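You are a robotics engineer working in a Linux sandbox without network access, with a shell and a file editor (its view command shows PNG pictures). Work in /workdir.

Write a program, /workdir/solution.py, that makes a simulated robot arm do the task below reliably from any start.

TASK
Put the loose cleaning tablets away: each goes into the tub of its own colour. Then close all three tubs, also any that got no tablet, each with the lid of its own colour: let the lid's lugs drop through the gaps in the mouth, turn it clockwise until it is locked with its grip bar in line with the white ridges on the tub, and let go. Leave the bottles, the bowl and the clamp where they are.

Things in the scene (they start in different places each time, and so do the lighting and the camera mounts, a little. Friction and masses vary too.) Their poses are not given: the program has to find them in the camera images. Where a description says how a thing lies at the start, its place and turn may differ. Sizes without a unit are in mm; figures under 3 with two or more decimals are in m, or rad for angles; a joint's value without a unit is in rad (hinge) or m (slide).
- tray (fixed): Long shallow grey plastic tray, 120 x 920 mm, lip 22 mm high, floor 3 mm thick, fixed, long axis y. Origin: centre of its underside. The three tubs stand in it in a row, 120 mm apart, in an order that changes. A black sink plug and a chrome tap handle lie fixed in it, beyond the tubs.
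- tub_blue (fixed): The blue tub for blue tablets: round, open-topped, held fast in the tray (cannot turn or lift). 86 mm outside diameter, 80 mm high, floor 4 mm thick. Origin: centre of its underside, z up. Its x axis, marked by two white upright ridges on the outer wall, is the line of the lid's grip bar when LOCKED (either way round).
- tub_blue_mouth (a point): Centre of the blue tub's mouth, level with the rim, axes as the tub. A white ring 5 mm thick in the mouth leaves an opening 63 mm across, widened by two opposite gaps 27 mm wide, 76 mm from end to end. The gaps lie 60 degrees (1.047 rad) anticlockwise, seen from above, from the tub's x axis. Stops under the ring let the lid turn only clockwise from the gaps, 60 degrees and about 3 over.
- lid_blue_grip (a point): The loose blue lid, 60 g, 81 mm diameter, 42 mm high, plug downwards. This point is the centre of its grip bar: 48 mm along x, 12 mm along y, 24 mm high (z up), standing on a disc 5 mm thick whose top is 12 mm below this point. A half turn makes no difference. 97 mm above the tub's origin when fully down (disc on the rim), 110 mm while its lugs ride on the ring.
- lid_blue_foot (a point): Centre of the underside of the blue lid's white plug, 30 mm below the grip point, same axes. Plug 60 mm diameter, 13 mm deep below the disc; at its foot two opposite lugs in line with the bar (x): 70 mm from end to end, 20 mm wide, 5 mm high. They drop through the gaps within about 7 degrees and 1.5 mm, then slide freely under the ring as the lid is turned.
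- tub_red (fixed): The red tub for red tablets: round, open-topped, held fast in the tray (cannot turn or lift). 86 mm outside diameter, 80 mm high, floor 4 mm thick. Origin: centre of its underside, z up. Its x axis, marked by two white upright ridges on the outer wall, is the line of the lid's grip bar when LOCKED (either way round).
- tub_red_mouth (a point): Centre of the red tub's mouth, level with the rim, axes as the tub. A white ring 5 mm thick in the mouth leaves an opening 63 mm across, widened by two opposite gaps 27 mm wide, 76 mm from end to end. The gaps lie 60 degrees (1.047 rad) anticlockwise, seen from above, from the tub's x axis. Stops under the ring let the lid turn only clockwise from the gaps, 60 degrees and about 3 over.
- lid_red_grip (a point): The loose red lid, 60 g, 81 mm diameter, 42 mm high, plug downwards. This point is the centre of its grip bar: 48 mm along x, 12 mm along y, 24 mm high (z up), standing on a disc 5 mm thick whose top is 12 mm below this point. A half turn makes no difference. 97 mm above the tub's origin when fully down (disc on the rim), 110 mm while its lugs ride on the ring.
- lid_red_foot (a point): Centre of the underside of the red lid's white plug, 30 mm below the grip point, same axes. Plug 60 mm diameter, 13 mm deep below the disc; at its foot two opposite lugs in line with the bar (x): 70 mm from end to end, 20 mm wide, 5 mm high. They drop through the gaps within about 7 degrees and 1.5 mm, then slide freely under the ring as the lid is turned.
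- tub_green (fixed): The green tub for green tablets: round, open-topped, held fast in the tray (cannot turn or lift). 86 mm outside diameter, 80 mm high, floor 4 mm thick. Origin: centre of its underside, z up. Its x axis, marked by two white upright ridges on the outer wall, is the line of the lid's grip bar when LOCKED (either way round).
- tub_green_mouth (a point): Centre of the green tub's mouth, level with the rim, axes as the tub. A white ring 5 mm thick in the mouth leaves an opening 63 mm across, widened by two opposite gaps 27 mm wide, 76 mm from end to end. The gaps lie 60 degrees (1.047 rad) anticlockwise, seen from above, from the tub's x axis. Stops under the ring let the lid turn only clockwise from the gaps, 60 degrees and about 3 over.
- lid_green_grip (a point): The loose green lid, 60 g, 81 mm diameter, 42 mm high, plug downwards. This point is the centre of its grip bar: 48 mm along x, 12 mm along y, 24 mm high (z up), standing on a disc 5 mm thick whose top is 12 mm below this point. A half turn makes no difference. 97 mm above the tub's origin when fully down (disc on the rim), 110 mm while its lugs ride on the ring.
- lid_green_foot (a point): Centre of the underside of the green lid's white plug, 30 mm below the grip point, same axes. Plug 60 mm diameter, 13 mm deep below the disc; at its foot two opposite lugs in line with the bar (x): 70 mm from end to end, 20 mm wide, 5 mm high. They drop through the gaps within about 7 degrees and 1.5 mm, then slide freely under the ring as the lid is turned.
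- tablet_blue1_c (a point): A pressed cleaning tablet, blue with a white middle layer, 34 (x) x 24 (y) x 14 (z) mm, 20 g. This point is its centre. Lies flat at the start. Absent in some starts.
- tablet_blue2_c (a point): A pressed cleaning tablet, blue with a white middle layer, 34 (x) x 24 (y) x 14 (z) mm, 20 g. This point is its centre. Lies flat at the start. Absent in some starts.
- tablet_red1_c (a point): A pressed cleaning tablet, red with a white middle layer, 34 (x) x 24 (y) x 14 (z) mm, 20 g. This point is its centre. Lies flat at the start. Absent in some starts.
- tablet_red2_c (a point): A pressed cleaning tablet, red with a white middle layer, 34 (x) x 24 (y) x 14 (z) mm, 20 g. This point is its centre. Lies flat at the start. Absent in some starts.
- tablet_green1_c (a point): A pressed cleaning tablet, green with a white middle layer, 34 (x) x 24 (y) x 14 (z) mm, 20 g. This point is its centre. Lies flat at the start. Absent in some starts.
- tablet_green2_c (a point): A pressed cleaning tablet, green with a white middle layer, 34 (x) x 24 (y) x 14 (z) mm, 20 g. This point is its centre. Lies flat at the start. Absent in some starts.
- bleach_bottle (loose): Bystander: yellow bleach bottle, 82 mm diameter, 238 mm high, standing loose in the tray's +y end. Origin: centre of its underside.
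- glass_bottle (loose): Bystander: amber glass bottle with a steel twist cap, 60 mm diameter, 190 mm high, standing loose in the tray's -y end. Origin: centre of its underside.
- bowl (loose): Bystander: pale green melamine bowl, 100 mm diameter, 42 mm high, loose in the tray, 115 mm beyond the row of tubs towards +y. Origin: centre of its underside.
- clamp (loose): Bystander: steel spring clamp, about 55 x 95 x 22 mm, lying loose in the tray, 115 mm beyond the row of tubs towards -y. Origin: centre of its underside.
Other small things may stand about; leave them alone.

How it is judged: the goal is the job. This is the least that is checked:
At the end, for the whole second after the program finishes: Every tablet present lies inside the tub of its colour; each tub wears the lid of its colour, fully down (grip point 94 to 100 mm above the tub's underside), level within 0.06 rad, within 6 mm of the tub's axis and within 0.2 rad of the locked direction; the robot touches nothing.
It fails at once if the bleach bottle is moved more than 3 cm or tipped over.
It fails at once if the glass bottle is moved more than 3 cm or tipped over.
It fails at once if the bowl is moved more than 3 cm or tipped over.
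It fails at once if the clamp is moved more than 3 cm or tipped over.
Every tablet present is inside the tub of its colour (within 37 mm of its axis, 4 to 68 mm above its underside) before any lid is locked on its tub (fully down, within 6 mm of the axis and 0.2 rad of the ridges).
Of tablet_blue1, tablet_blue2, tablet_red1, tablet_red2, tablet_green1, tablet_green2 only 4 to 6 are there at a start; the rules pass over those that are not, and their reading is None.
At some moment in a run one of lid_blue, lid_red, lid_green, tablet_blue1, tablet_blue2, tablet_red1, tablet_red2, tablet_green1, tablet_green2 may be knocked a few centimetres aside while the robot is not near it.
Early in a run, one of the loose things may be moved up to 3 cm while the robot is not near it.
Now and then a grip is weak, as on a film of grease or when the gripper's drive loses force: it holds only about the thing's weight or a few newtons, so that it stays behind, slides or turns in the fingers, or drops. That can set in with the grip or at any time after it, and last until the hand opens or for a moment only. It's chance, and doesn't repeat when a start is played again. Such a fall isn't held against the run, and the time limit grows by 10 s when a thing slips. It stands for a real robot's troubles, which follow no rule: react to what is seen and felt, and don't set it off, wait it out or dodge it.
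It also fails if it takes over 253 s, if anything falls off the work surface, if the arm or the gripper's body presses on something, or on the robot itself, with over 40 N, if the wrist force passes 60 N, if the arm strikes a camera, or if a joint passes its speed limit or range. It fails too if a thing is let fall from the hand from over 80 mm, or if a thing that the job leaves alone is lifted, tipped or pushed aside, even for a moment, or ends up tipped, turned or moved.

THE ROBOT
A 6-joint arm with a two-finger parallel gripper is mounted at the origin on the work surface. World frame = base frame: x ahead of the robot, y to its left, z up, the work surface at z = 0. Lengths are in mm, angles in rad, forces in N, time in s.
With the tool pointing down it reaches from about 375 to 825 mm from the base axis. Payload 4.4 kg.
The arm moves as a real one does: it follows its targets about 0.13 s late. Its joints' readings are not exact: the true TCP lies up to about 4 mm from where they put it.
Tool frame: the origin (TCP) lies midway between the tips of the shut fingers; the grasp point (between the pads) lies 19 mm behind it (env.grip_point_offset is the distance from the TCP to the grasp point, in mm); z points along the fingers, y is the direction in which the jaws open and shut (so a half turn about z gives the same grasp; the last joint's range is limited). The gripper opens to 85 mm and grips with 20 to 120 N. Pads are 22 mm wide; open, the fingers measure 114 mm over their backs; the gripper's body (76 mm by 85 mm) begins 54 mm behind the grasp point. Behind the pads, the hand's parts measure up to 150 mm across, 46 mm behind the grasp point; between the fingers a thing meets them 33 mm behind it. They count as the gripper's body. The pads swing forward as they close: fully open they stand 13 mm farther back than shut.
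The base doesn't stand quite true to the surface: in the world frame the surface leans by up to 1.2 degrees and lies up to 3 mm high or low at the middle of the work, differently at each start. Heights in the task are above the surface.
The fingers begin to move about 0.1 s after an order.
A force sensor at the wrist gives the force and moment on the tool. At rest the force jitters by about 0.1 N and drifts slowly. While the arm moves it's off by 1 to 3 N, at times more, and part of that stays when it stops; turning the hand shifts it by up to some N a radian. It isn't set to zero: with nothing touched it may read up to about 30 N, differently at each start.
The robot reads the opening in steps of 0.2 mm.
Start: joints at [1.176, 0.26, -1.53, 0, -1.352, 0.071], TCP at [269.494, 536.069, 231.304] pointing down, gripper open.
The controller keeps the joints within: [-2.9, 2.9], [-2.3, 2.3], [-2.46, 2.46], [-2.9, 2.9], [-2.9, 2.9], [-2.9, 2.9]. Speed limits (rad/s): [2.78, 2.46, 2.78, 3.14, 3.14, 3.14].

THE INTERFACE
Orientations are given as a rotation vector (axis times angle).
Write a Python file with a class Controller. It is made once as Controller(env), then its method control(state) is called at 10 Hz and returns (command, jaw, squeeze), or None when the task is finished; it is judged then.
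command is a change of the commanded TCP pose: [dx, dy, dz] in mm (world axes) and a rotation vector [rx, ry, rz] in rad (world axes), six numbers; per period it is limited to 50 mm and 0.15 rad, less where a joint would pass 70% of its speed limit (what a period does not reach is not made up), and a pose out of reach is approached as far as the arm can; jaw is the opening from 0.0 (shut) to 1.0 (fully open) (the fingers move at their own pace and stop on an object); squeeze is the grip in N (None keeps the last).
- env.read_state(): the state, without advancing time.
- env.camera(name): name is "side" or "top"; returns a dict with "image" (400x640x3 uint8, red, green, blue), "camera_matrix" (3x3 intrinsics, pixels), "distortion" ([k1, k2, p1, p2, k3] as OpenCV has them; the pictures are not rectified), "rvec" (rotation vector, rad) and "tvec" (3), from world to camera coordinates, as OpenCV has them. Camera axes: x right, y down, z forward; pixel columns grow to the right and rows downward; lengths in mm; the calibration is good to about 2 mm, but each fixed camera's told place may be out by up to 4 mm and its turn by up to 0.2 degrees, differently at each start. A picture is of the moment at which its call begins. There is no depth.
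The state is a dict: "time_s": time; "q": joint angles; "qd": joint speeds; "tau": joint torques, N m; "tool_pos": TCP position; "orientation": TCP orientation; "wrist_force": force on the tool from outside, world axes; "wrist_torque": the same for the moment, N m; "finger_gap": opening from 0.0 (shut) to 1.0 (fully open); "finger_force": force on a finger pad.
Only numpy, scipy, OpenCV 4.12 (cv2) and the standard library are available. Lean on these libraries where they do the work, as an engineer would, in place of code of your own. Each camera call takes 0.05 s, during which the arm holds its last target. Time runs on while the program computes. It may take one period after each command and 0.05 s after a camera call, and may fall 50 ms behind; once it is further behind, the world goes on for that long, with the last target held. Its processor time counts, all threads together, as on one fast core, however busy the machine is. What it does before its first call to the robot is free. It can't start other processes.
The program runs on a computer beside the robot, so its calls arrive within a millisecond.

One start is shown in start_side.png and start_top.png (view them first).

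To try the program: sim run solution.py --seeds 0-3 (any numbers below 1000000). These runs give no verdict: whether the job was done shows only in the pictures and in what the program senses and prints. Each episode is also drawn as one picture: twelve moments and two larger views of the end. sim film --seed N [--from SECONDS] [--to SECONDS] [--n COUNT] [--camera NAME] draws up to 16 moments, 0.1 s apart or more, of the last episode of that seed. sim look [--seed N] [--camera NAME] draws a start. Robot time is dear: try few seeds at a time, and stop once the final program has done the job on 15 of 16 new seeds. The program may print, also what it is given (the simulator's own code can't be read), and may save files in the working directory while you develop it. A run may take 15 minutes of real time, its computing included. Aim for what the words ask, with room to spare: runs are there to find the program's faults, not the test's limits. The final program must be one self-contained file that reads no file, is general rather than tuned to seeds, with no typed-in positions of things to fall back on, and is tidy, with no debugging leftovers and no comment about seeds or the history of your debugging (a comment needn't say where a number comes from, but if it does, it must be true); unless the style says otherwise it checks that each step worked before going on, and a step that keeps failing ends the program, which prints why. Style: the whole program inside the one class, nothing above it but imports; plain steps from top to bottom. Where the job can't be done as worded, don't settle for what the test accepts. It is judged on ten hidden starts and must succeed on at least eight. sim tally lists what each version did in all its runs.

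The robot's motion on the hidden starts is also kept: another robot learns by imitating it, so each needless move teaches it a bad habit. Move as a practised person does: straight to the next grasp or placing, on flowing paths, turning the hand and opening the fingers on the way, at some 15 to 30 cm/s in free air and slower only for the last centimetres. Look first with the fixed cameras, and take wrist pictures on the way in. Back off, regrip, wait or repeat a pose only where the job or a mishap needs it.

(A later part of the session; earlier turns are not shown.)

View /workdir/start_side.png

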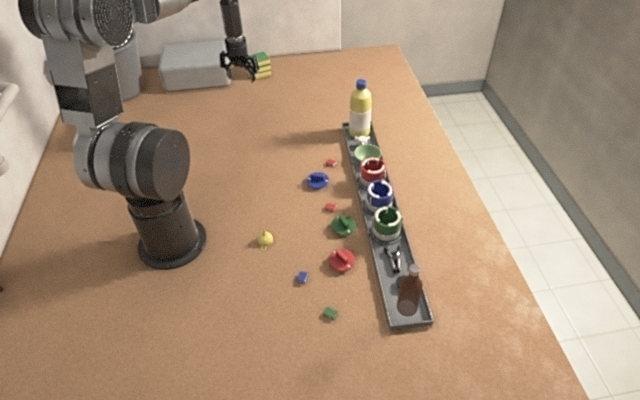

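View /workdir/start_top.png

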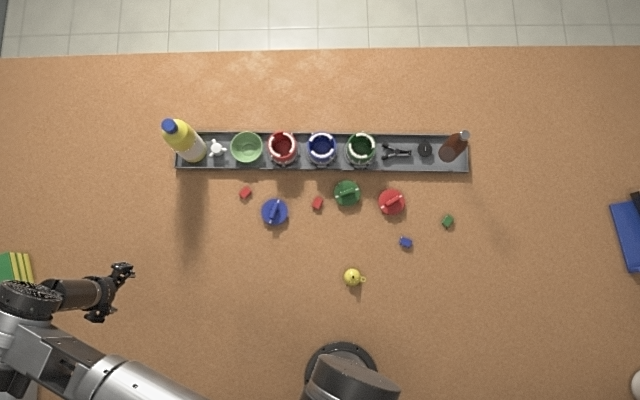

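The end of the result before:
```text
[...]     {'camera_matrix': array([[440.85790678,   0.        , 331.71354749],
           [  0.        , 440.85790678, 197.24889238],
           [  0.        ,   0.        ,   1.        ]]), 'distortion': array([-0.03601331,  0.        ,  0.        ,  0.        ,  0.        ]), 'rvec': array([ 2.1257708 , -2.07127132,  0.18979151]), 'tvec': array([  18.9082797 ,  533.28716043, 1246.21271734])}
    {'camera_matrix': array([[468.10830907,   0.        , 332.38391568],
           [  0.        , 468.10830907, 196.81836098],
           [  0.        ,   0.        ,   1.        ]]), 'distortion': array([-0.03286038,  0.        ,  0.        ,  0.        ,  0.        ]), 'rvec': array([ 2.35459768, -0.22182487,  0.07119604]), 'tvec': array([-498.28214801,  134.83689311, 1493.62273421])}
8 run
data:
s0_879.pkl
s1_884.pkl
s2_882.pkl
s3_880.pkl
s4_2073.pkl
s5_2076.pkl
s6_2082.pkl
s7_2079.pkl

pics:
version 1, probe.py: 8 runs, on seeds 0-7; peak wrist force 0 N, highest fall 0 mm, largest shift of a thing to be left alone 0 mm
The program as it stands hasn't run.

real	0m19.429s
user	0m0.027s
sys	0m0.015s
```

```bash
cd /workdir; cat > v.py <<'E'
import pickle,glob,cv2,numpy as np
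fs=sorted(glob.glob('data/s*.pkl'))
D=[pickle.load(open(f,'rb')) for f in fs]
t=[cv2.resize(d['top'][0]['image'][90:320,150:500,::-1],None,fx=2,fy=2,interpolation=cv2.INTER_CUBIC) for d in D]
cv2.imwrite('a.png',np.vstack([np.hstack(t[i:i+2]) for i in range(0,8,2)]))
d=D[0]
a=cv2.resize(d['top'][0]['image'][120:260,230:460,::-1],None,fx=7,fy=7,interpolation=cv2.INTER_NEAREST)
cv2.imwrite('b.png',a)
a=cv2.resize(d['side'][0]['image'][140:330,280:430,::-1],None,fx=7,fy=7,interpolation=cv2.INTER_NEAREST)
cv2.imwrite('c.png',a)
print(np.std(d['top'][0]['image'].astype(float)-d['top'][1]['image'])/1.41)
for c in('top','side'):
  R=cv2.Rodrigues(d[c][0]['rvec'])[0];print(-R.T@d[c][0]['tvec'])
E
python3 v.py
```

View /workdir/a.png

View /workdir/b.png

View /workdir/c.png

```text
1.7788858751762033
[ 300.91875417   23.94254243 1351.34898601]
[ 381.67325961 -989.23377608 1167.40329833]
```

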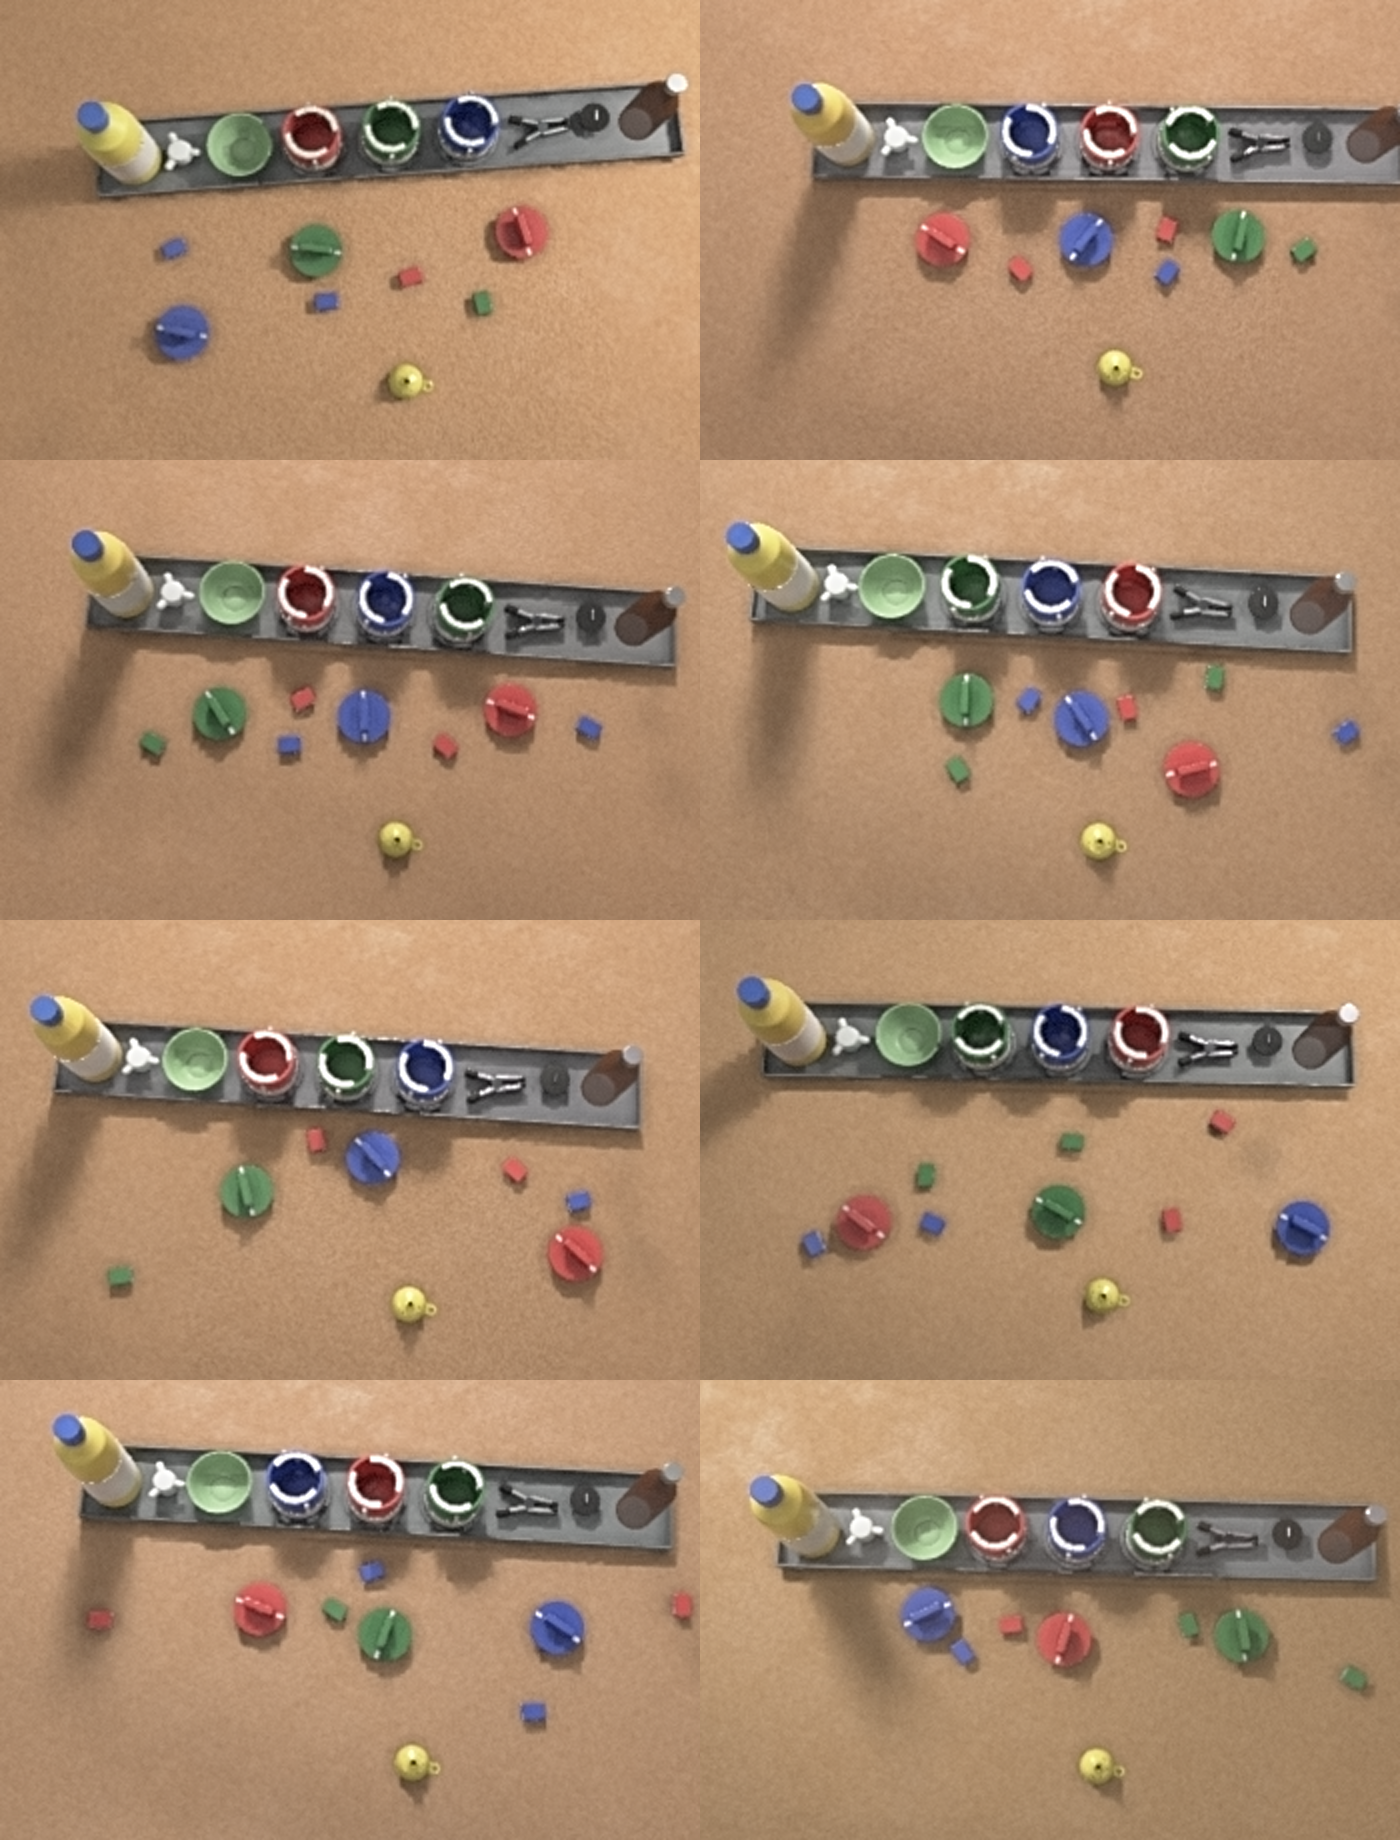

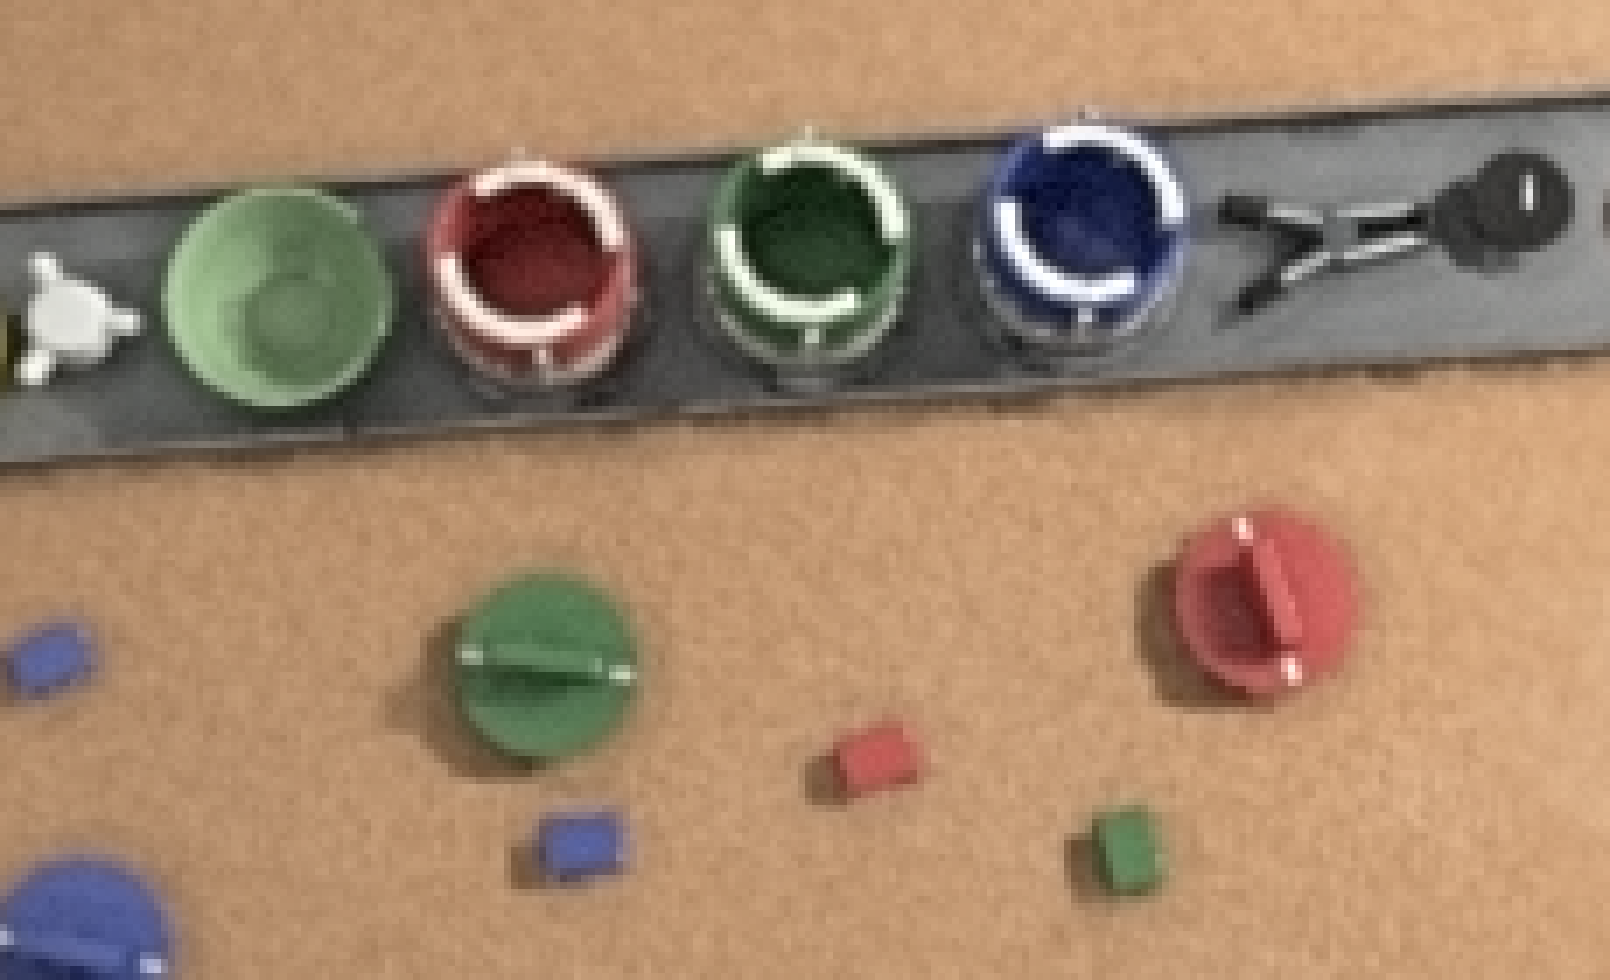

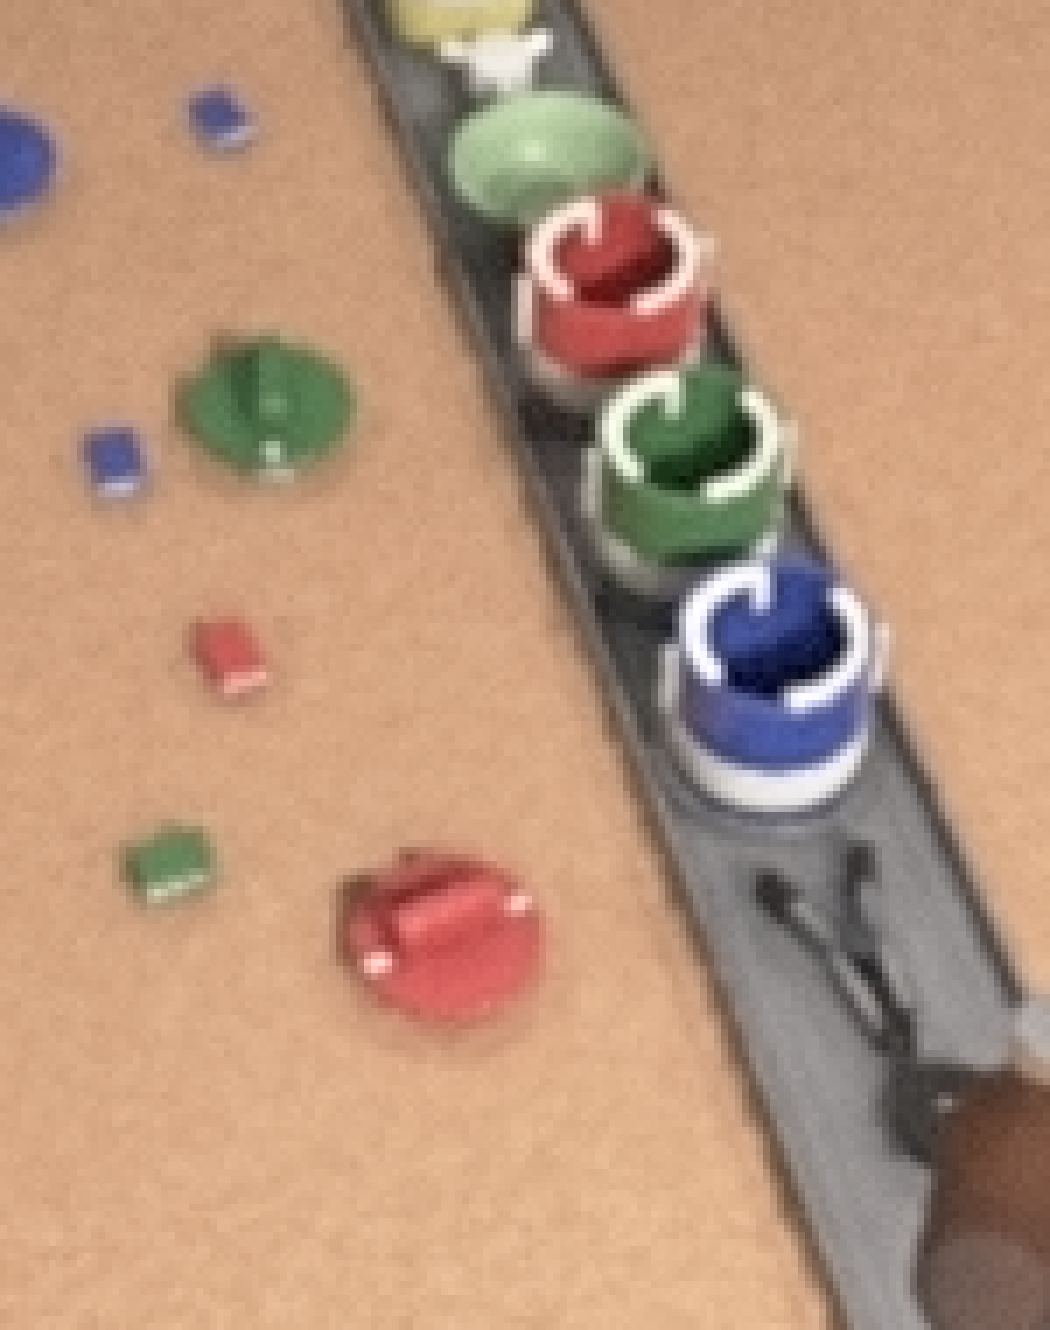

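```bash
cd /workdir; cat > v2.py <<'E'
import pickle,glob,cv2,numpy as np
fs=sorted(glob.glob('data/s*.pkl'))
D=[pickle.load(open(f,'rb')) for f in fs]
out=[]
for i in (0,2,7):
  row=[]
  for c,sl in(('top',np.s_[100:300,150:500]),('side',np.s_[130:330,200:550])):
    im=D[i][c][0]['image'].astype(np.float32)[sl]
    s=im.sum(2)+15
    r,g,b=[im[...,k]/s for k in range(3)]
    R=r-2*g+b; G=g-np.maximum(r,b); B=b-np.maximum(r,g)
    print(i,c,'table',np.median(im.reshape(-1,3),0),[ (np.median(x).round(3),np.percentile(x,99.5).round(3)) for x in (R,G,B)], R[170:].std())
    row.append(cv2.resize(np.clip(np.dstack([(B+.15)/.4,(G+.1)/.3,R/.4])*255,0,255).astype(np.uint8),None,fx=2.4,fy=2.4,interpolation=cv2.INTER_NEAREST))
  out.append(np.hstack(row))
cv2.imwrite('a.png',np.vstack(out))
np.set_printoptions(linewidth=200)
im=D[0]['top'][0]['image']
print(im[206,392:430].T); print(im[155,328:366].T); print(im[213,290:326].T)
E
python3 v2.py
```

View /workdir/a.png

```text
0 top table [181. 143. 109.] [(np.float32(0.009), np.float32(0.266)), (np.float32(-0.087), np.float32(0.115)), (np.float32(-0.165), np.float32(0.176))] 0.020776581
0 side table [203. 157. 126.] [(np.float32(0.021), np.float32(0.274)), (np.float32(-0.087), np.float32(0.1)), (np.float32(-0.153), np.float32(0.188))] 0.014714801
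2 top table [171. 134. 105.] [(np.float32(0.015), np.float32(0.287)), (np.float32(-0.086), np.float32(0.116)), (np.float32(-0.157), np.float32(0.195))] 0.021253511
2 side table [201. 159. 129.] [(np.float32(0.02), np.float32(0.27)), (np.float32(-0.085), np.float32(0.093)), (np.float32(-0.153), np.float32(0.162))] 0.017164815
7 top table [169. 138. 106.] [(np.float32(-0.004), np.float32(0.211)), (np.float32(-0.073), np.float32(0.079)), (np.float32(-0.15), np.float32(0.137))] 0.018478014
7 side table [108.  85.  67.] [(np.float32(0.013), np.float32(0.259)), (np.float32(-0.079), np.float32(0.091)), (np.float32(-0.145), np.float32(0.136))] 0.012393711
[[148 127 112 110 109 113 153 163 155 147 133 119 115 109 105 100  91 106 118 177 204 212 230 195 194 200 202 206 205 208 205 196 198 196 191 202 203 206]
 [114  95  81  77  69  63  91  92  81  74  64  55  55  52  49  44  31  38  41  90 109 112 127  91  90  94  95  99  99 106 112 115 131 140 142 156 158 161]
 [ 84  68  57  57  52  50  82  86  77  71  62  53  53  49  47  42  29  36  38  87 106 108 123  88  86  91  92  95  94  99 100  97 106 109 107 119 119 121]]
[[ 62  64  72  82 134 220 249 157  50  17  22  29  40  40  43  41  44  41  42  45  48  47  41  42  43  45  35  30  34  49  93  97  69  67  71  67  68  61]
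 [ 62  66  76  90 143 229 255 165  60  29  37  46  58  58  62  60  64  61  62  65  68  67  60  61  62  63  52  46  51  67 111 112  80  74  75  69  69  62]
 [ 59  60  67  75 126 211 240 149  44  12  19  27  39  39  42  40  43  40  41  44  47  46  39  41  42  43  33  27  31  46  90  95  67  66  70  67  67  61]]
[[144 115 111  99  86 122 167 168 146  93  92  98 102 102 101 101 100  99  99  94  99  96  93  91  94  92  81  85  85  92 104 141 159 164 163 177]
 [113  87  88  83  77 123 176 183 165 115 117 125 131 132 133 133 133 133 133 129 134 131 128 126 128 124 112 113 108 106 106 130 136 134 128 140]
 [ 84  60  63  58  53  99 151 157 138  87  86  92  97  97  97  98  97  97  96  92  96  93  90  89  91  89  77  79  74  73  73  96 103 100  93 104]]
```

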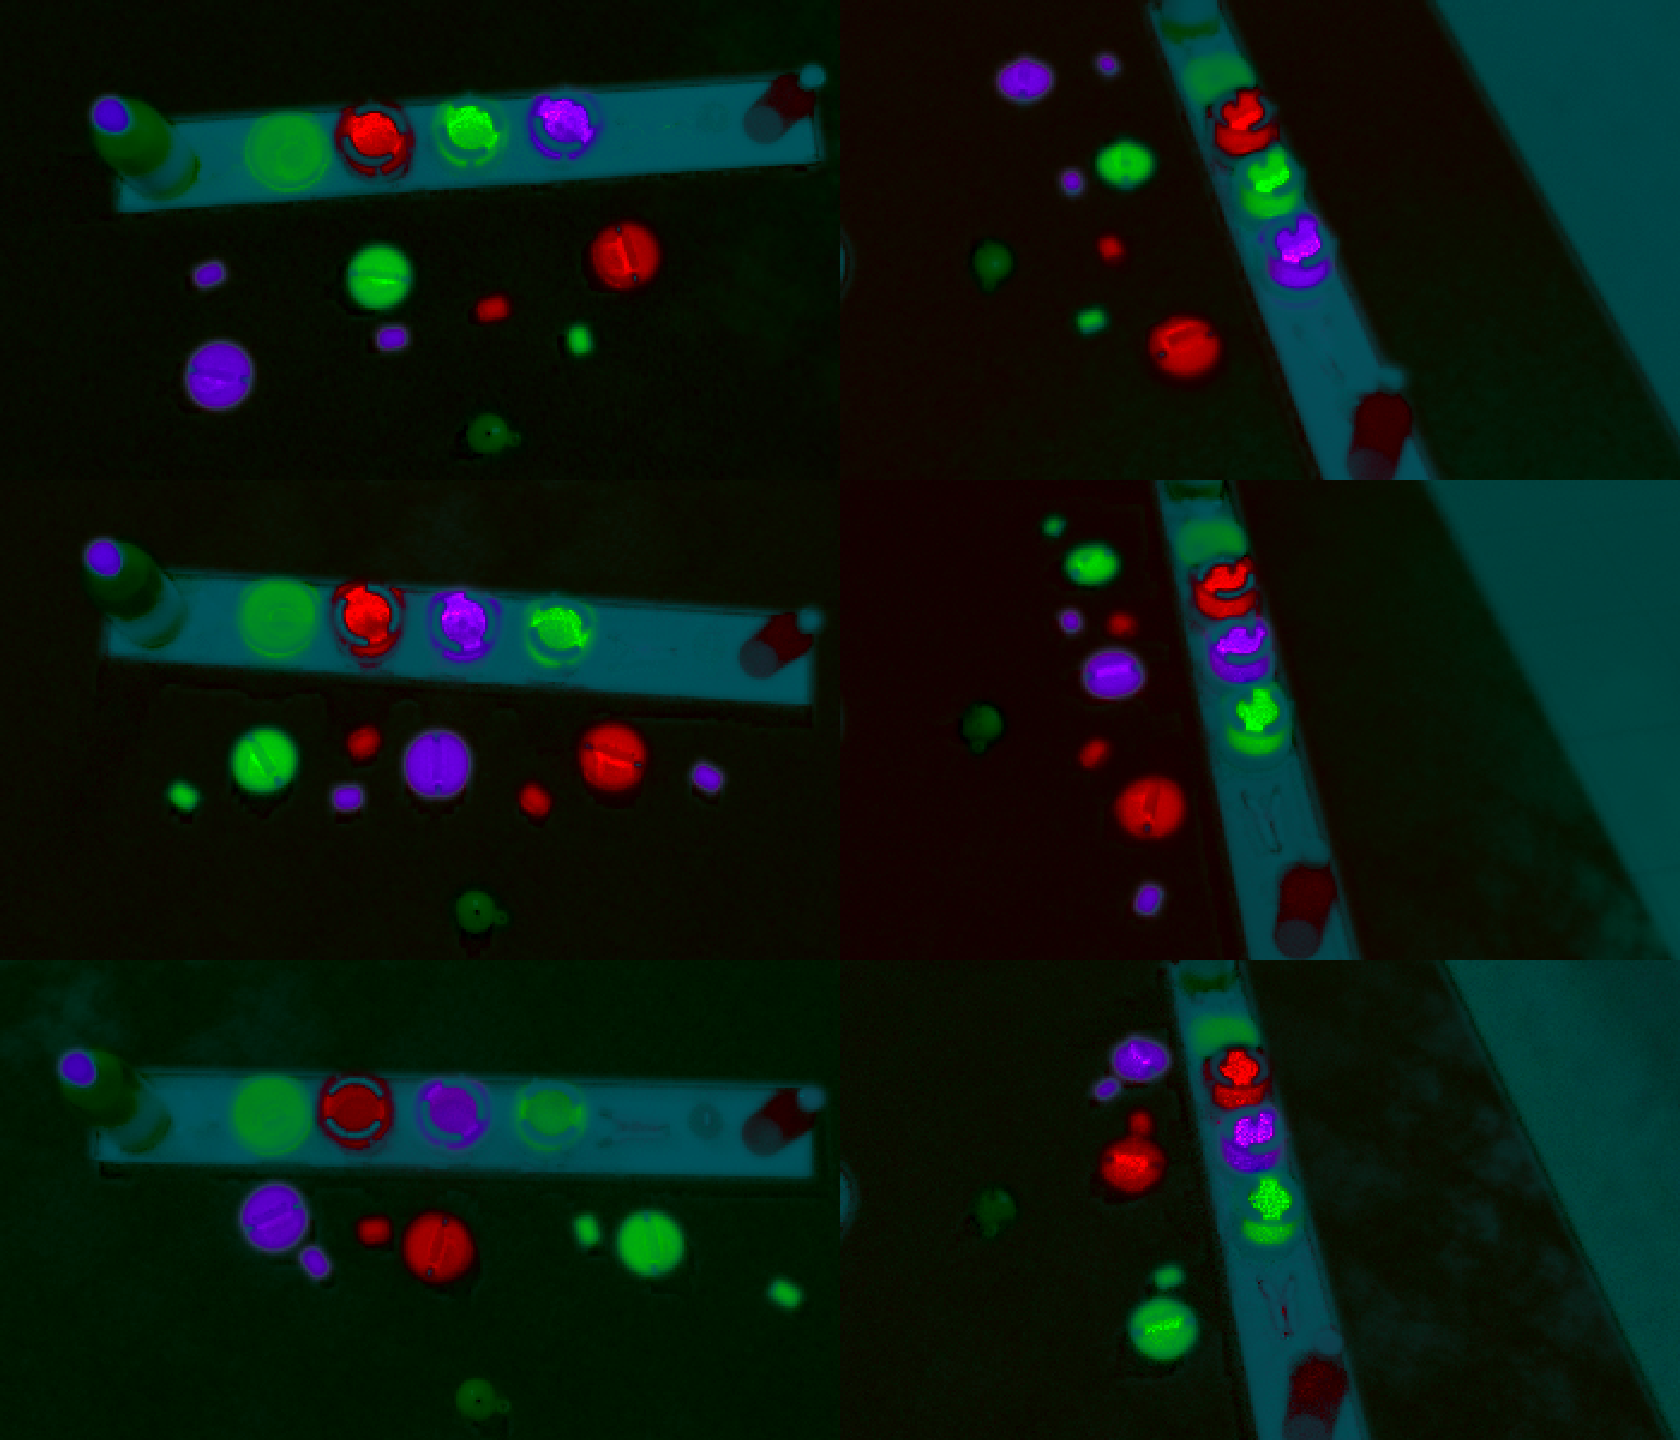

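```bash
cd /workdir; cat > vis.py <<'E'
from types import SimpleNamespace as Record

import cv2
import numpy as np
from scipy.optimize import least_squares
from scipy.spatial.transform import Rotation


class Controller:
    COLOURS = ("blue", "red", "green")
    RIM = 83.0
    GRID = 2.0
    AREA = (200.0, 860.0, -600.0, 600.0)

    def picture(self, name):
        shot = self.env.camera(name)
        if name not in self.cameras:
            turn = cv2.Rodrigues(np.asarray(shot["rvec"], float))[0]
            self.cameras[name] = Record(K=shot["camera_matrix"], dist=shot["distortion"], R=turn,
                                        at=-turn.T @ shot["tvec"], maps={})
        r, g, b = cv2.split(shot["image"].astype(np.float32))
        total = r + g + b + 15
        tint = r - 2 * g + b
        tint -= np.median((tint / total)[::8, ::8]) * total
        masks = {"red": (tint > 0.11 * total) & (r - b > 0.13 * total),
                 "green": g - np.maximum(r, b) > 0.025 * total,
                 "blue": b - np.maximum(r, g) > 0.04 * total}
        return Record(cam=self.cameras[name], tint=tint, white=np.minimum(np.minimum(r, g), b),
                      grey=np.abs(r - b) < 0.07 * total, masks=masks)

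    @staticmethod
    def project(cam, points):
        p = (np.asarray(points, float) - cam.at) @ cam.R.T
        p = p[..., :2] / p[..., 2:]
        r2 = (p * p).sum(-1, keepdims=True)
        p = p * (1 + r2 * (cam.dist[0] + r2 * (cam.dist[1] + r2 * cam.dist[4])))
        return p * np.diag(cam.K)[:2] + cam.K[:2, 2]

    def cells(self):
        x0, x1, y0, y1 = self.AREA
        return np.meshgrid(np.arange(x0, x1, self.GRID), np.arange(y0, y1, self.GRID), indexing="ij")

    def from_above(self, view, layer, height):
        if height not in view.cam.maps:
            points = np.dstack([self.X, self.Y, np.full_like(self.X, height)])
            view.cam.maps[height] = self.project(view.cam, points).astype(np.float32)
        return cv2.remap(layer.astype(np.float32), view.cam.maps[height], None, cv2.INTER_LINEAR)

    def window(self, view, centre, radius):
        cam = view.cam
        u, v = np.rint(self.project(cam, centre)).astype(int)
        n = int(radius * cam.K[0, 0] / np.linalg.norm(centre - cam.at)) + 2
        rows, cols = view.white.shape
        box = np.s_[max(v - n, 0):min(v + n + 1, rows), max(u - n, 0):min(u + n + 1, cols)]
        vs, us = np.mgrid[box]
        flat = cv2.undistortPoints(np.dstack([us, vs]).reshape(-1, 1, 2).astype(float), cam.K, cam.dist)
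        rays = np.dstack([flat.reshape(*us.shape, 2), np.ones(us.shape)]) @ cam.R
        return box, rays

    @staticmethod
    def slicer(cam, rays, pose):
        turn = Rotation.from_euler("ZYX", pose[3:6]).as_matrix()
        eye, d = (cam.at - pose[:3]) @ turn, rays @ turn
        sx, sy = d[..., 0] / d[..., 2], d[..., 1] / d[..., 2]
        def cut(*levels):
            depth = np.array(levels)[:, None, None] - eye[2]
            return eye[0] + depth * sx, eye[1] + depth * sy
        return cut

    @staticmethod
    def cover(distance):
        return np.clip(0.5 - distance.min(0) / 3.5, 0, 1)

    @staticmethod
    def blur(layer, sigma):
        return cv2.GaussianBlur(layer, (0, 0), sigma, borderType=cv2.BORDER_REPLICATE)

    @staticmethod
    def misfit(seen, layers, weight):
        A = np.stack([(layer * weight).ravel() for layer in layers], 1)
        y = (seen * weight).ravel()
        gain = np.linalg.solve(A.T @ A + 1e-3 * np.eye(len(layers)), A.T @ y)
        return y - A @ gain

    def ring_shape(self, x, y):
        r = np.hypot(x, y)
        return np.maximum(np.maximum(31.5 - r, r - 38), 13.5 - np.abs(y))

    def solve(self, residual, pose, free):
        pose = np.array(pose, float)
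        unit = np.array([1, 1, 1, 0.03, 0.03, 0.03])[free]
        def moved(step):
            new = pose.copy()
            new[free] += step * unit
            return new
        best = least_squares(lambda step: residual(moved(step - 10)), np.full(len(free), 10.0), diff_step=0.02,
                             loss="soft_l1", f_scale=0.2, xtol=2e-3, ftol=1e-3, max_nfev=12)
        return moved(best.x - 10), best.cost

    def fit_mouth(self, view, pose):
        box, rays = self.window(view, pose[:3], 50)
        seen = view.white[box] / np.percentile(view.white[box], 97)
        for _ in range(2):
            x, y = self.slicer(view.cam, rays, pose)(0)
            weight = self.cover(np.hypot(x, y) - 41.5)
            def residual(p):
                x, y = self.slicer(view.cam, rays, p)(0, -2.5, -5)
                ring = self.ring_shape(x, y)
                inside = self.cover(np.hypot(x, y)[:1] - 38)
                top = self.cover(ring[:1])
                face = (self.cover(ring) - top) * inside
                return self.misfit(seen, [self.blur(l, 0.55) for l in (top, face, inside)] + [np.ones_like(top)], weight)
            pose, cost = self.solve(residual, pose, [0, 1, 3])
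        return pose, cost

    def find_tubs(self, view):
        white = self.from_above(view, view.white, self.RIM)
        x, y = np.mgrid[-44:45:self.GRID, -44:45:self.GRID]
        angles = np.arange(0, np.pi, np.pi / 12)
        scores = []
        for a in angles:
            ring = self.ring_shape(x * np.cos(a) + y * np.sin(a), y * np.cos(a) - x * np.sin(a))
            kernel, disc = self.cover(ring[None]), np.hypot(x, y) < 42
            kernel = (kernel - kernel[disc].mean()) * disc
            scores.append(cv2.filter2D(white, -1, kernel))
        score, tubs = np.max(scores, 0), {}
        for colour in self.COLOURS:
            filled = cv2.blur(self.from_above(view, view.masks[colour], self.RIM), (17, 17)) > 0.6
            i = np.unravel_index(np.argmax(score * filled), score.shape)
            yaw = angles[np.argmax([s[i] for s in scores])]
            tubs[colour] = self.fit_mouth(view, np.array([self.X[i], self.Y[i], self.RIM, yaw, 0, 0]))[0]
        return tubs

    MARK = (32.0, 5.0, 2.0)
    def lid_layers(self, cut):
        x, y = cut(18, 13)
        disc = self.cover(np.hypot(x, y) - 40.5)
        face = self.cover(np.hypot(x[:1], y[:1]) - 37.5)
        marks = self.cover(np.maximum(np.abs(np.abs(x[:1]) - self.MARK[0]) - self.MARK[1], np.abs(y[:1]) - self.MARK[2]))
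        x, y = cut(18, 24, 30, 36, 42)
        bar = self.cover(np.maximum(np.abs(x) - 24, np.abs(y) - 6))
        return np.maximum(disc, bar), face * (1 - bar), marks * (1 - bar)

    def strength(self, view, colour, box):
        tint = view.tint[box] * (-1 if colour == "green" else 1)
        own = view.masks[colour][box]
        other = np.any([view.masks[c][box] for c in self.COLOURS if c != colour], 0)
        return tint / (np.percentile(tint[own], 60) if own.any() else 100), 1.0 - cv2.dilate(other.astype(np.uint8), np.ones((3, 3)))

    def fit_lid(self, view, colour, pose, free=[0, 1, 3]):
        box, rays = self.window(view, pose[:3] + [0, 0, 20], 56)
        seen, weight = self.strength(view, colour, box)
        white = view.white[box]
        white = (white - cv2.medianBlur(white, 5)) / (np.median(white[view.masks[colour][box]]) + 20)
        def residual(p):
            body, face, marks = self.lid_layers(self.slicer(view.cam, rays, p))
            outline = self.misfit(seen, [self.blur(body - marks, 1.3)], weight)
            spots = self.blur(marks, 0.55)
            return np.concatenate([outline, 1.5 * (white * (white > 0) * inner - 1.0 * spots * inner).ravel()])
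        inner = 0
        pose = self.solve(residual, pose, [0, 1])[0]
        x, y = self.slicer(view.cam, rays, pose)(18)
        inner = self.cover(np.hypot(x, y) - 39)
        turned = [pose + [0, 0, 0, a, 0, 0] for a in np.arange(0, np.pi, np.pi / 20)]
        pose = min(turned, key=lambda p: np.sum(residual(p) ** 2))
        return self.solve(residual, pose, free)

    def fit_tablet(self, view, colour, pose, ignore, size=(34, 24, 14)):
        box, rays = self.window(view, pose[:3] + [0, 0, 10], 28)
        seen, weight = self.strength(view, colour, box)
        for lid in ignore:
            weight = weight * (self.blur(self.lid_layers(self.slicer(view.cam, rays, lid))[0], 1.3) < 0.1)
        def residual(p):
            x, y = self.slicer(view.cam, rays, p)(*np.linspace(size[2], 0, 4))
            d = np.maximum(np.abs(x) - size[0] / 2, np.abs(y) - size[1] / 2)
            top = self.cover(d[:1])
            return self.misfit(seen, [self.blur(0.6 * top + 0.4 * self.cover(d), 1.3)], weight)
        turned = [pose + [0, 0, 0, a, 0, 0] for a in np.arange(0, np.pi, np.pi / 4)]
        pose = min(turned, key=lambda p: np.sum(residual(p) ** 2))
        return self.solve(residual, pose, [0, 1, 3])

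    def find_things(self, view):
        things = []
        for colour in self.COLOURS:
            mask = ((self.from_above(view, view.masks[colour], 16) > 0.5) & self.zone).astype(np.uint8)
            solid = cv2.blur(mask.astype(np.float32), (31, 31))
            i = np.unravel_index(np.argmax(solid), solid.shape)
            lids = []
            if solid[i] > 0.65:
                pose, cost = self.fit_lid(view, colour, np.array([self.X[i], self.Y[i], 0, 0, 0, 0]))
                things.append(Record(kind="lid", colour=colour, pose=pose, cost=cost))
                lids = [pose]
                mask[np.hypot(self.X - pose[0], self.Y - pose[1]) < 48] = 0
            count, labels, stats, centres = cv2.connectedComponentsWithStats(mask)
            for k in range(1, count):
                area = stats[k, 4] * self.GRID ** 2
                if area > 200:
                    i = tuple(np.rint(centres[k][::-1]).astype(int))
                    pose, cost = self.fit_tablet(view, colour, np.array([self.X[i], self.Y[i], 0, 0, 0, 0]), lids)
                    things.append(Record(kind="tablet", colour=colour, pose=pose, cost=cost, area=area))
        return things
E
cat > t1.py <<'E'
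import pickle,glob,cv2,numpy as np,time
from vis import *
np.set_printoptions(precision=1,suppress=True,linewidth=200)
for f in sorted(glob.glob('data/s*.pkl')):
    d=pickle.load(open(f,'rb'))
    c=Controller(); c.env=Record(camera=lambda n:d[n][0]); c.cameras={}; c.X,c.Y=c.cells()
    res={}
    for n in('top','side'):
        t0=time.process_time();v=c.picture(n);t1=time.process_time();tubs=c.find_tubs(v);t2=time.process_time()
        P=np.array([p[:2] for p in tubs.values()]);m=P.mean(0);u=np.linalg.svd(P-m)[2][1];u*=np.sign(u[0])
        c.zone=((c.X-m[0])*u[0]+(c.Y-m[1])*u[1]<-55)&(np.hypot(c.X,c.Y)>330)
        th=c.find_things(v);t3=time.process_time()
        res[n]=[Record(kind='tub',colour=k,pose=p,cost=0) for k,p in tubs.items()]+th
        print(f,n,len(th),np.round([t1-t0,t2-t1,t3-t2],3)*1000, np.sort(np.linalg.norm(P-np.roll(P,1,0),axis=1)))
    for a in res['top']:
        b=min([b for b in res['side'] if (b.kind,b.colour)==(a.kind,a.colour)],key=lambda b:np.linalg.norm(a.pose[:2]-b.pose[:2]))
        print('  ',a.kind,a.colour,a.pose[:2],b.pose[:2]-a.pose[:2],np.degrees([a.pose[3]%np.pi,(b.pose[3]-a.pose[3]+np.pi/2)%np.pi-np.pi/2]),np.array([a.cost,b.cost]),getattr(a,'area',''),getattr(b,'area',''))
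E
OMP_NUM_THREADS=1 python3 t1.py
```

```text
data/s0_879.pkl top 7 [ 137. 1535.  475.] [119.5 119.6 239.1]
data/s0_879.pkl side 7 [   8. 1215.  539.] [119.  119.2 238.2]
   tub blue [ 672.5 -140.2] [  3.4 -13.1] [55.5  0.5] [0 0]  
   tub red [659.8  98.6] [  3.4 -14. ] [63.8  1.7] [0 0]  
   tub green [666.3 -20.9] [  3.4 -13.4] [58.1  0.6] [0 0]  
   lid blue [370.1 298.9] [ 4.7 -7.9] [78.3 -0.9] [ 6.6 11.6]  
   tablet blue [413.2  81.7] [ 3.7 -8. ] [92.4 14. ] [1.4 4.8] 636.0 508.0
   tablet blue [499.1 315.6] [  4.2 -10.4] [111.   5.] [0.9 4.2] 604.0 396.0
   lid red [ 513.  -219.5] [  3.3 -10.9] [16.2 -0.3] [10.3  8.3]  
   tablet red [447.8 -46.9] [ 3.5 -9.8] [103.4   6.6] [0.6 2.1] 836.0 820.0
   lid green [490.9  96.9] [  3.4 -11.1] [81.6  0.8] [4.3 6.3]  
   tablet green [ 405.6 -155.1] [ 3.3 -9.6] [11.2 -3.3] [0.4 1.6] 592.0 492.0
data/s1_884.pkl top 7 [ 13. 956. 416.] [120.  120.1 240.2]
data/s1_884.pkl side 7 [  10. 1025.  259.] [119.7 120.  239.7]
   tub blue [638.5  91. ] [-1.  -2.2] [34.2  1.5] [0 0]  
   tub red [639.2 -29.1] [-0.6 -1.9] [61.4  0.8] [0 0]  
   tub green [ 640.1 -149.2] [-0.1 -1.7] [97.4 -1.6] [0 0]  
   lid blue [486.9   2.4] [ 1.2 -4. ] [144.6  -0.7] [ 9.8 15.5]  
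   tablet blue [ 440.4 -121.8] [ 0.1 -4.1] [143.2  -1.3] [1.  2.9] 752.0 672.0
   lid red [482.7 221.6] [ 1.6 -5.5] [59.4 -5.6] [8.5 6.4]  
   tablet red [440.1 101.6] [ 0.5 -4.6] [44.8 -3.9] [0.8 1.3] 920.0 668.0
   tablet red [ 505.2 -120.7] [ 0.3 -4. ] [162.1  11.4] [0.8 1.3] 1064.0 896.0
   lid green [ 496.6 -229.1] [ 0.5 -3.5] [166.9   2. ] [3.8 6.3]  
   tablet green [ 478.2 -330.4] [ 0.2 -4.2] [131.2  -3.1] [0.4 0.8] 700.0 568.0
data/s2_882.pkl top 8 [  7. 754. 321.] [120.2 120.3 240.5]
data/s2_882.pkl side 8 [  6. 896. 340.] [121.6 122.3 243.9]
   tub blue [653.1 -20.6] [-1.9  4.1] [21.2 -0.5] [0 0]  
   tub red [659.6  99.5] [-1.7  6.1] [28.2  3.2] [0 0]  
   tub green [ 646.6 -140.7] [-1.2  2.7] [67.8  0.1] [0 0]  
   lid blue [483.9   9.2] [-1.1  3.3] [3.  0.1] [ 4.4 16.6]  
   tablet blue [439.8 121.8] [-0.9  4.7] [96.9  9.7] [0.8 4.1] 740.0 524.0
   tablet blue [ 473.  -337.9] [-0.9 -0.2] [60.6 -7.4] [0.6 4.2] 744.0 584.0
   lid red [ 497.8 -215.5] [-0.2  0.3] [70.1 -0.8] [ 9.4 10. ]  
   tablet red [ 440.9 -115.9] [-1.   0.4] [46.3  1.7] [0.7 1.9] 992.0 880.0
   tablet red [510.5 103.5] [-1.6  3.9] [123.9   4. ] [0.9 3.8] 1072.0 932.0
   lid green [485.4 229. ] [-0.8  4.2] [34.1  1. ] [6.2 8.1]  
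   tablet green [438.4 330.6] [-2.1  4.7] [57.7 11.2] [0.5 1.3] 624.0 224.0
data/s3_880.pkl top 8 [  9. 742. 254.] [120.4 120.6 240.9]
data/s3_880.pkl side 8 [  5. 808. 266.] [121.7 121.9 243.5]
   tub blue [665.9  27.4] [-6.1  2.1] [74.4  0.7] [0 0]  
   tub red [658.1 -92.7] [-6.   0.6] [16.3  1.1] [0 0]  
   tub green [673.6 147.7] [-6.5  3.2] [28.9  1.8] [0 0]  
   lid blue [478.9 -15.9] [-5.6  1.4] [34.5 -0.9] [ 8.1 15.1]  
   tablet blue [ 455.9 -414.9] [-4.9 -2.1] [126.7   0.3] [0.8 0.9] 744.0 688.0
   tablet blue [509.   62.7] [-6.7  2.6] [143.  -18.9] [1.2 1.2] 776.0 644.0
   lid red [ 402.3 -178.6] [-5.  -0.3] [102.2  -1.6] [8.6 8. ]  
   tablet red [495.  -85.2] [-5.6  0.6] [11.5  7.4] [1.1 1. ] 948.0 952.0
   lid green [507.7 157. ] [-5.6  2.4] [179.3   0.5] [3.2 3.6]  
   tablet green [403.9 169. ] [-5.9  3.5] [32.8 11.1] [0.4 0.2] 684.0 396.0
   tablet green [ 540.8 -219.6] [-5.5 -1.3] [168.5  -2.6] [0.4 0.4] 672.0 520.0
data/s4_2073.pkl top 7 [  9. 812. 277.] [119.9 120.2 240.1]
data/s4_2073.pkl side 6 [  7. 762. 259.] [ 68.2 239.5 305.1]
   tub blue [641.2 -62.7] [0.4 4.5] [30.5  0.3] [0 0]  
   tub red [654.1 177.1] [-1.1  3.9] [54.4  1.7] [0 0]  
   tub green [647.8  57.3] [ 29.  187.5] [45.  59.9] [0 0]  
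   lid blue [512.8  14.3] [0.2 5. ] [42.7  0.4] [10.1  6.2]  
   tablet blue [ 450.1 -302.1] [0.9 5. ] [104.1   5. ] [1.4 1.4] 728.0 572.0
   lid red [ 369.9 -292.6] [0.7 5. ] [47.3 -0.1] [7.8 6.2]  
   tablet red [ 496.9 -204.6] [1.3 5. ] [45.   0.3] [0.7 0.7] 972.0 748.0
   tablet red [540.1 103.6] [-1.1  4.4] [ 9.6 10.7] [0.7 1.1] 940.0 748.0
   lid green [458.1 207.3] [-0.7  5.1] [15.7 -0. ] [4.1 2.4]  
Traceback (most recent call last):
  File "/workdir/t1.py", line 16, in <module>
    b=min([b for b in res['side'] if (b.kind,b.colour)==(a.kind,a.colour)],key=lambda b:np.linalg.norm(a.pose[:2]-b.pose[:2]))
ValueError: min() iterable argument is empty
```

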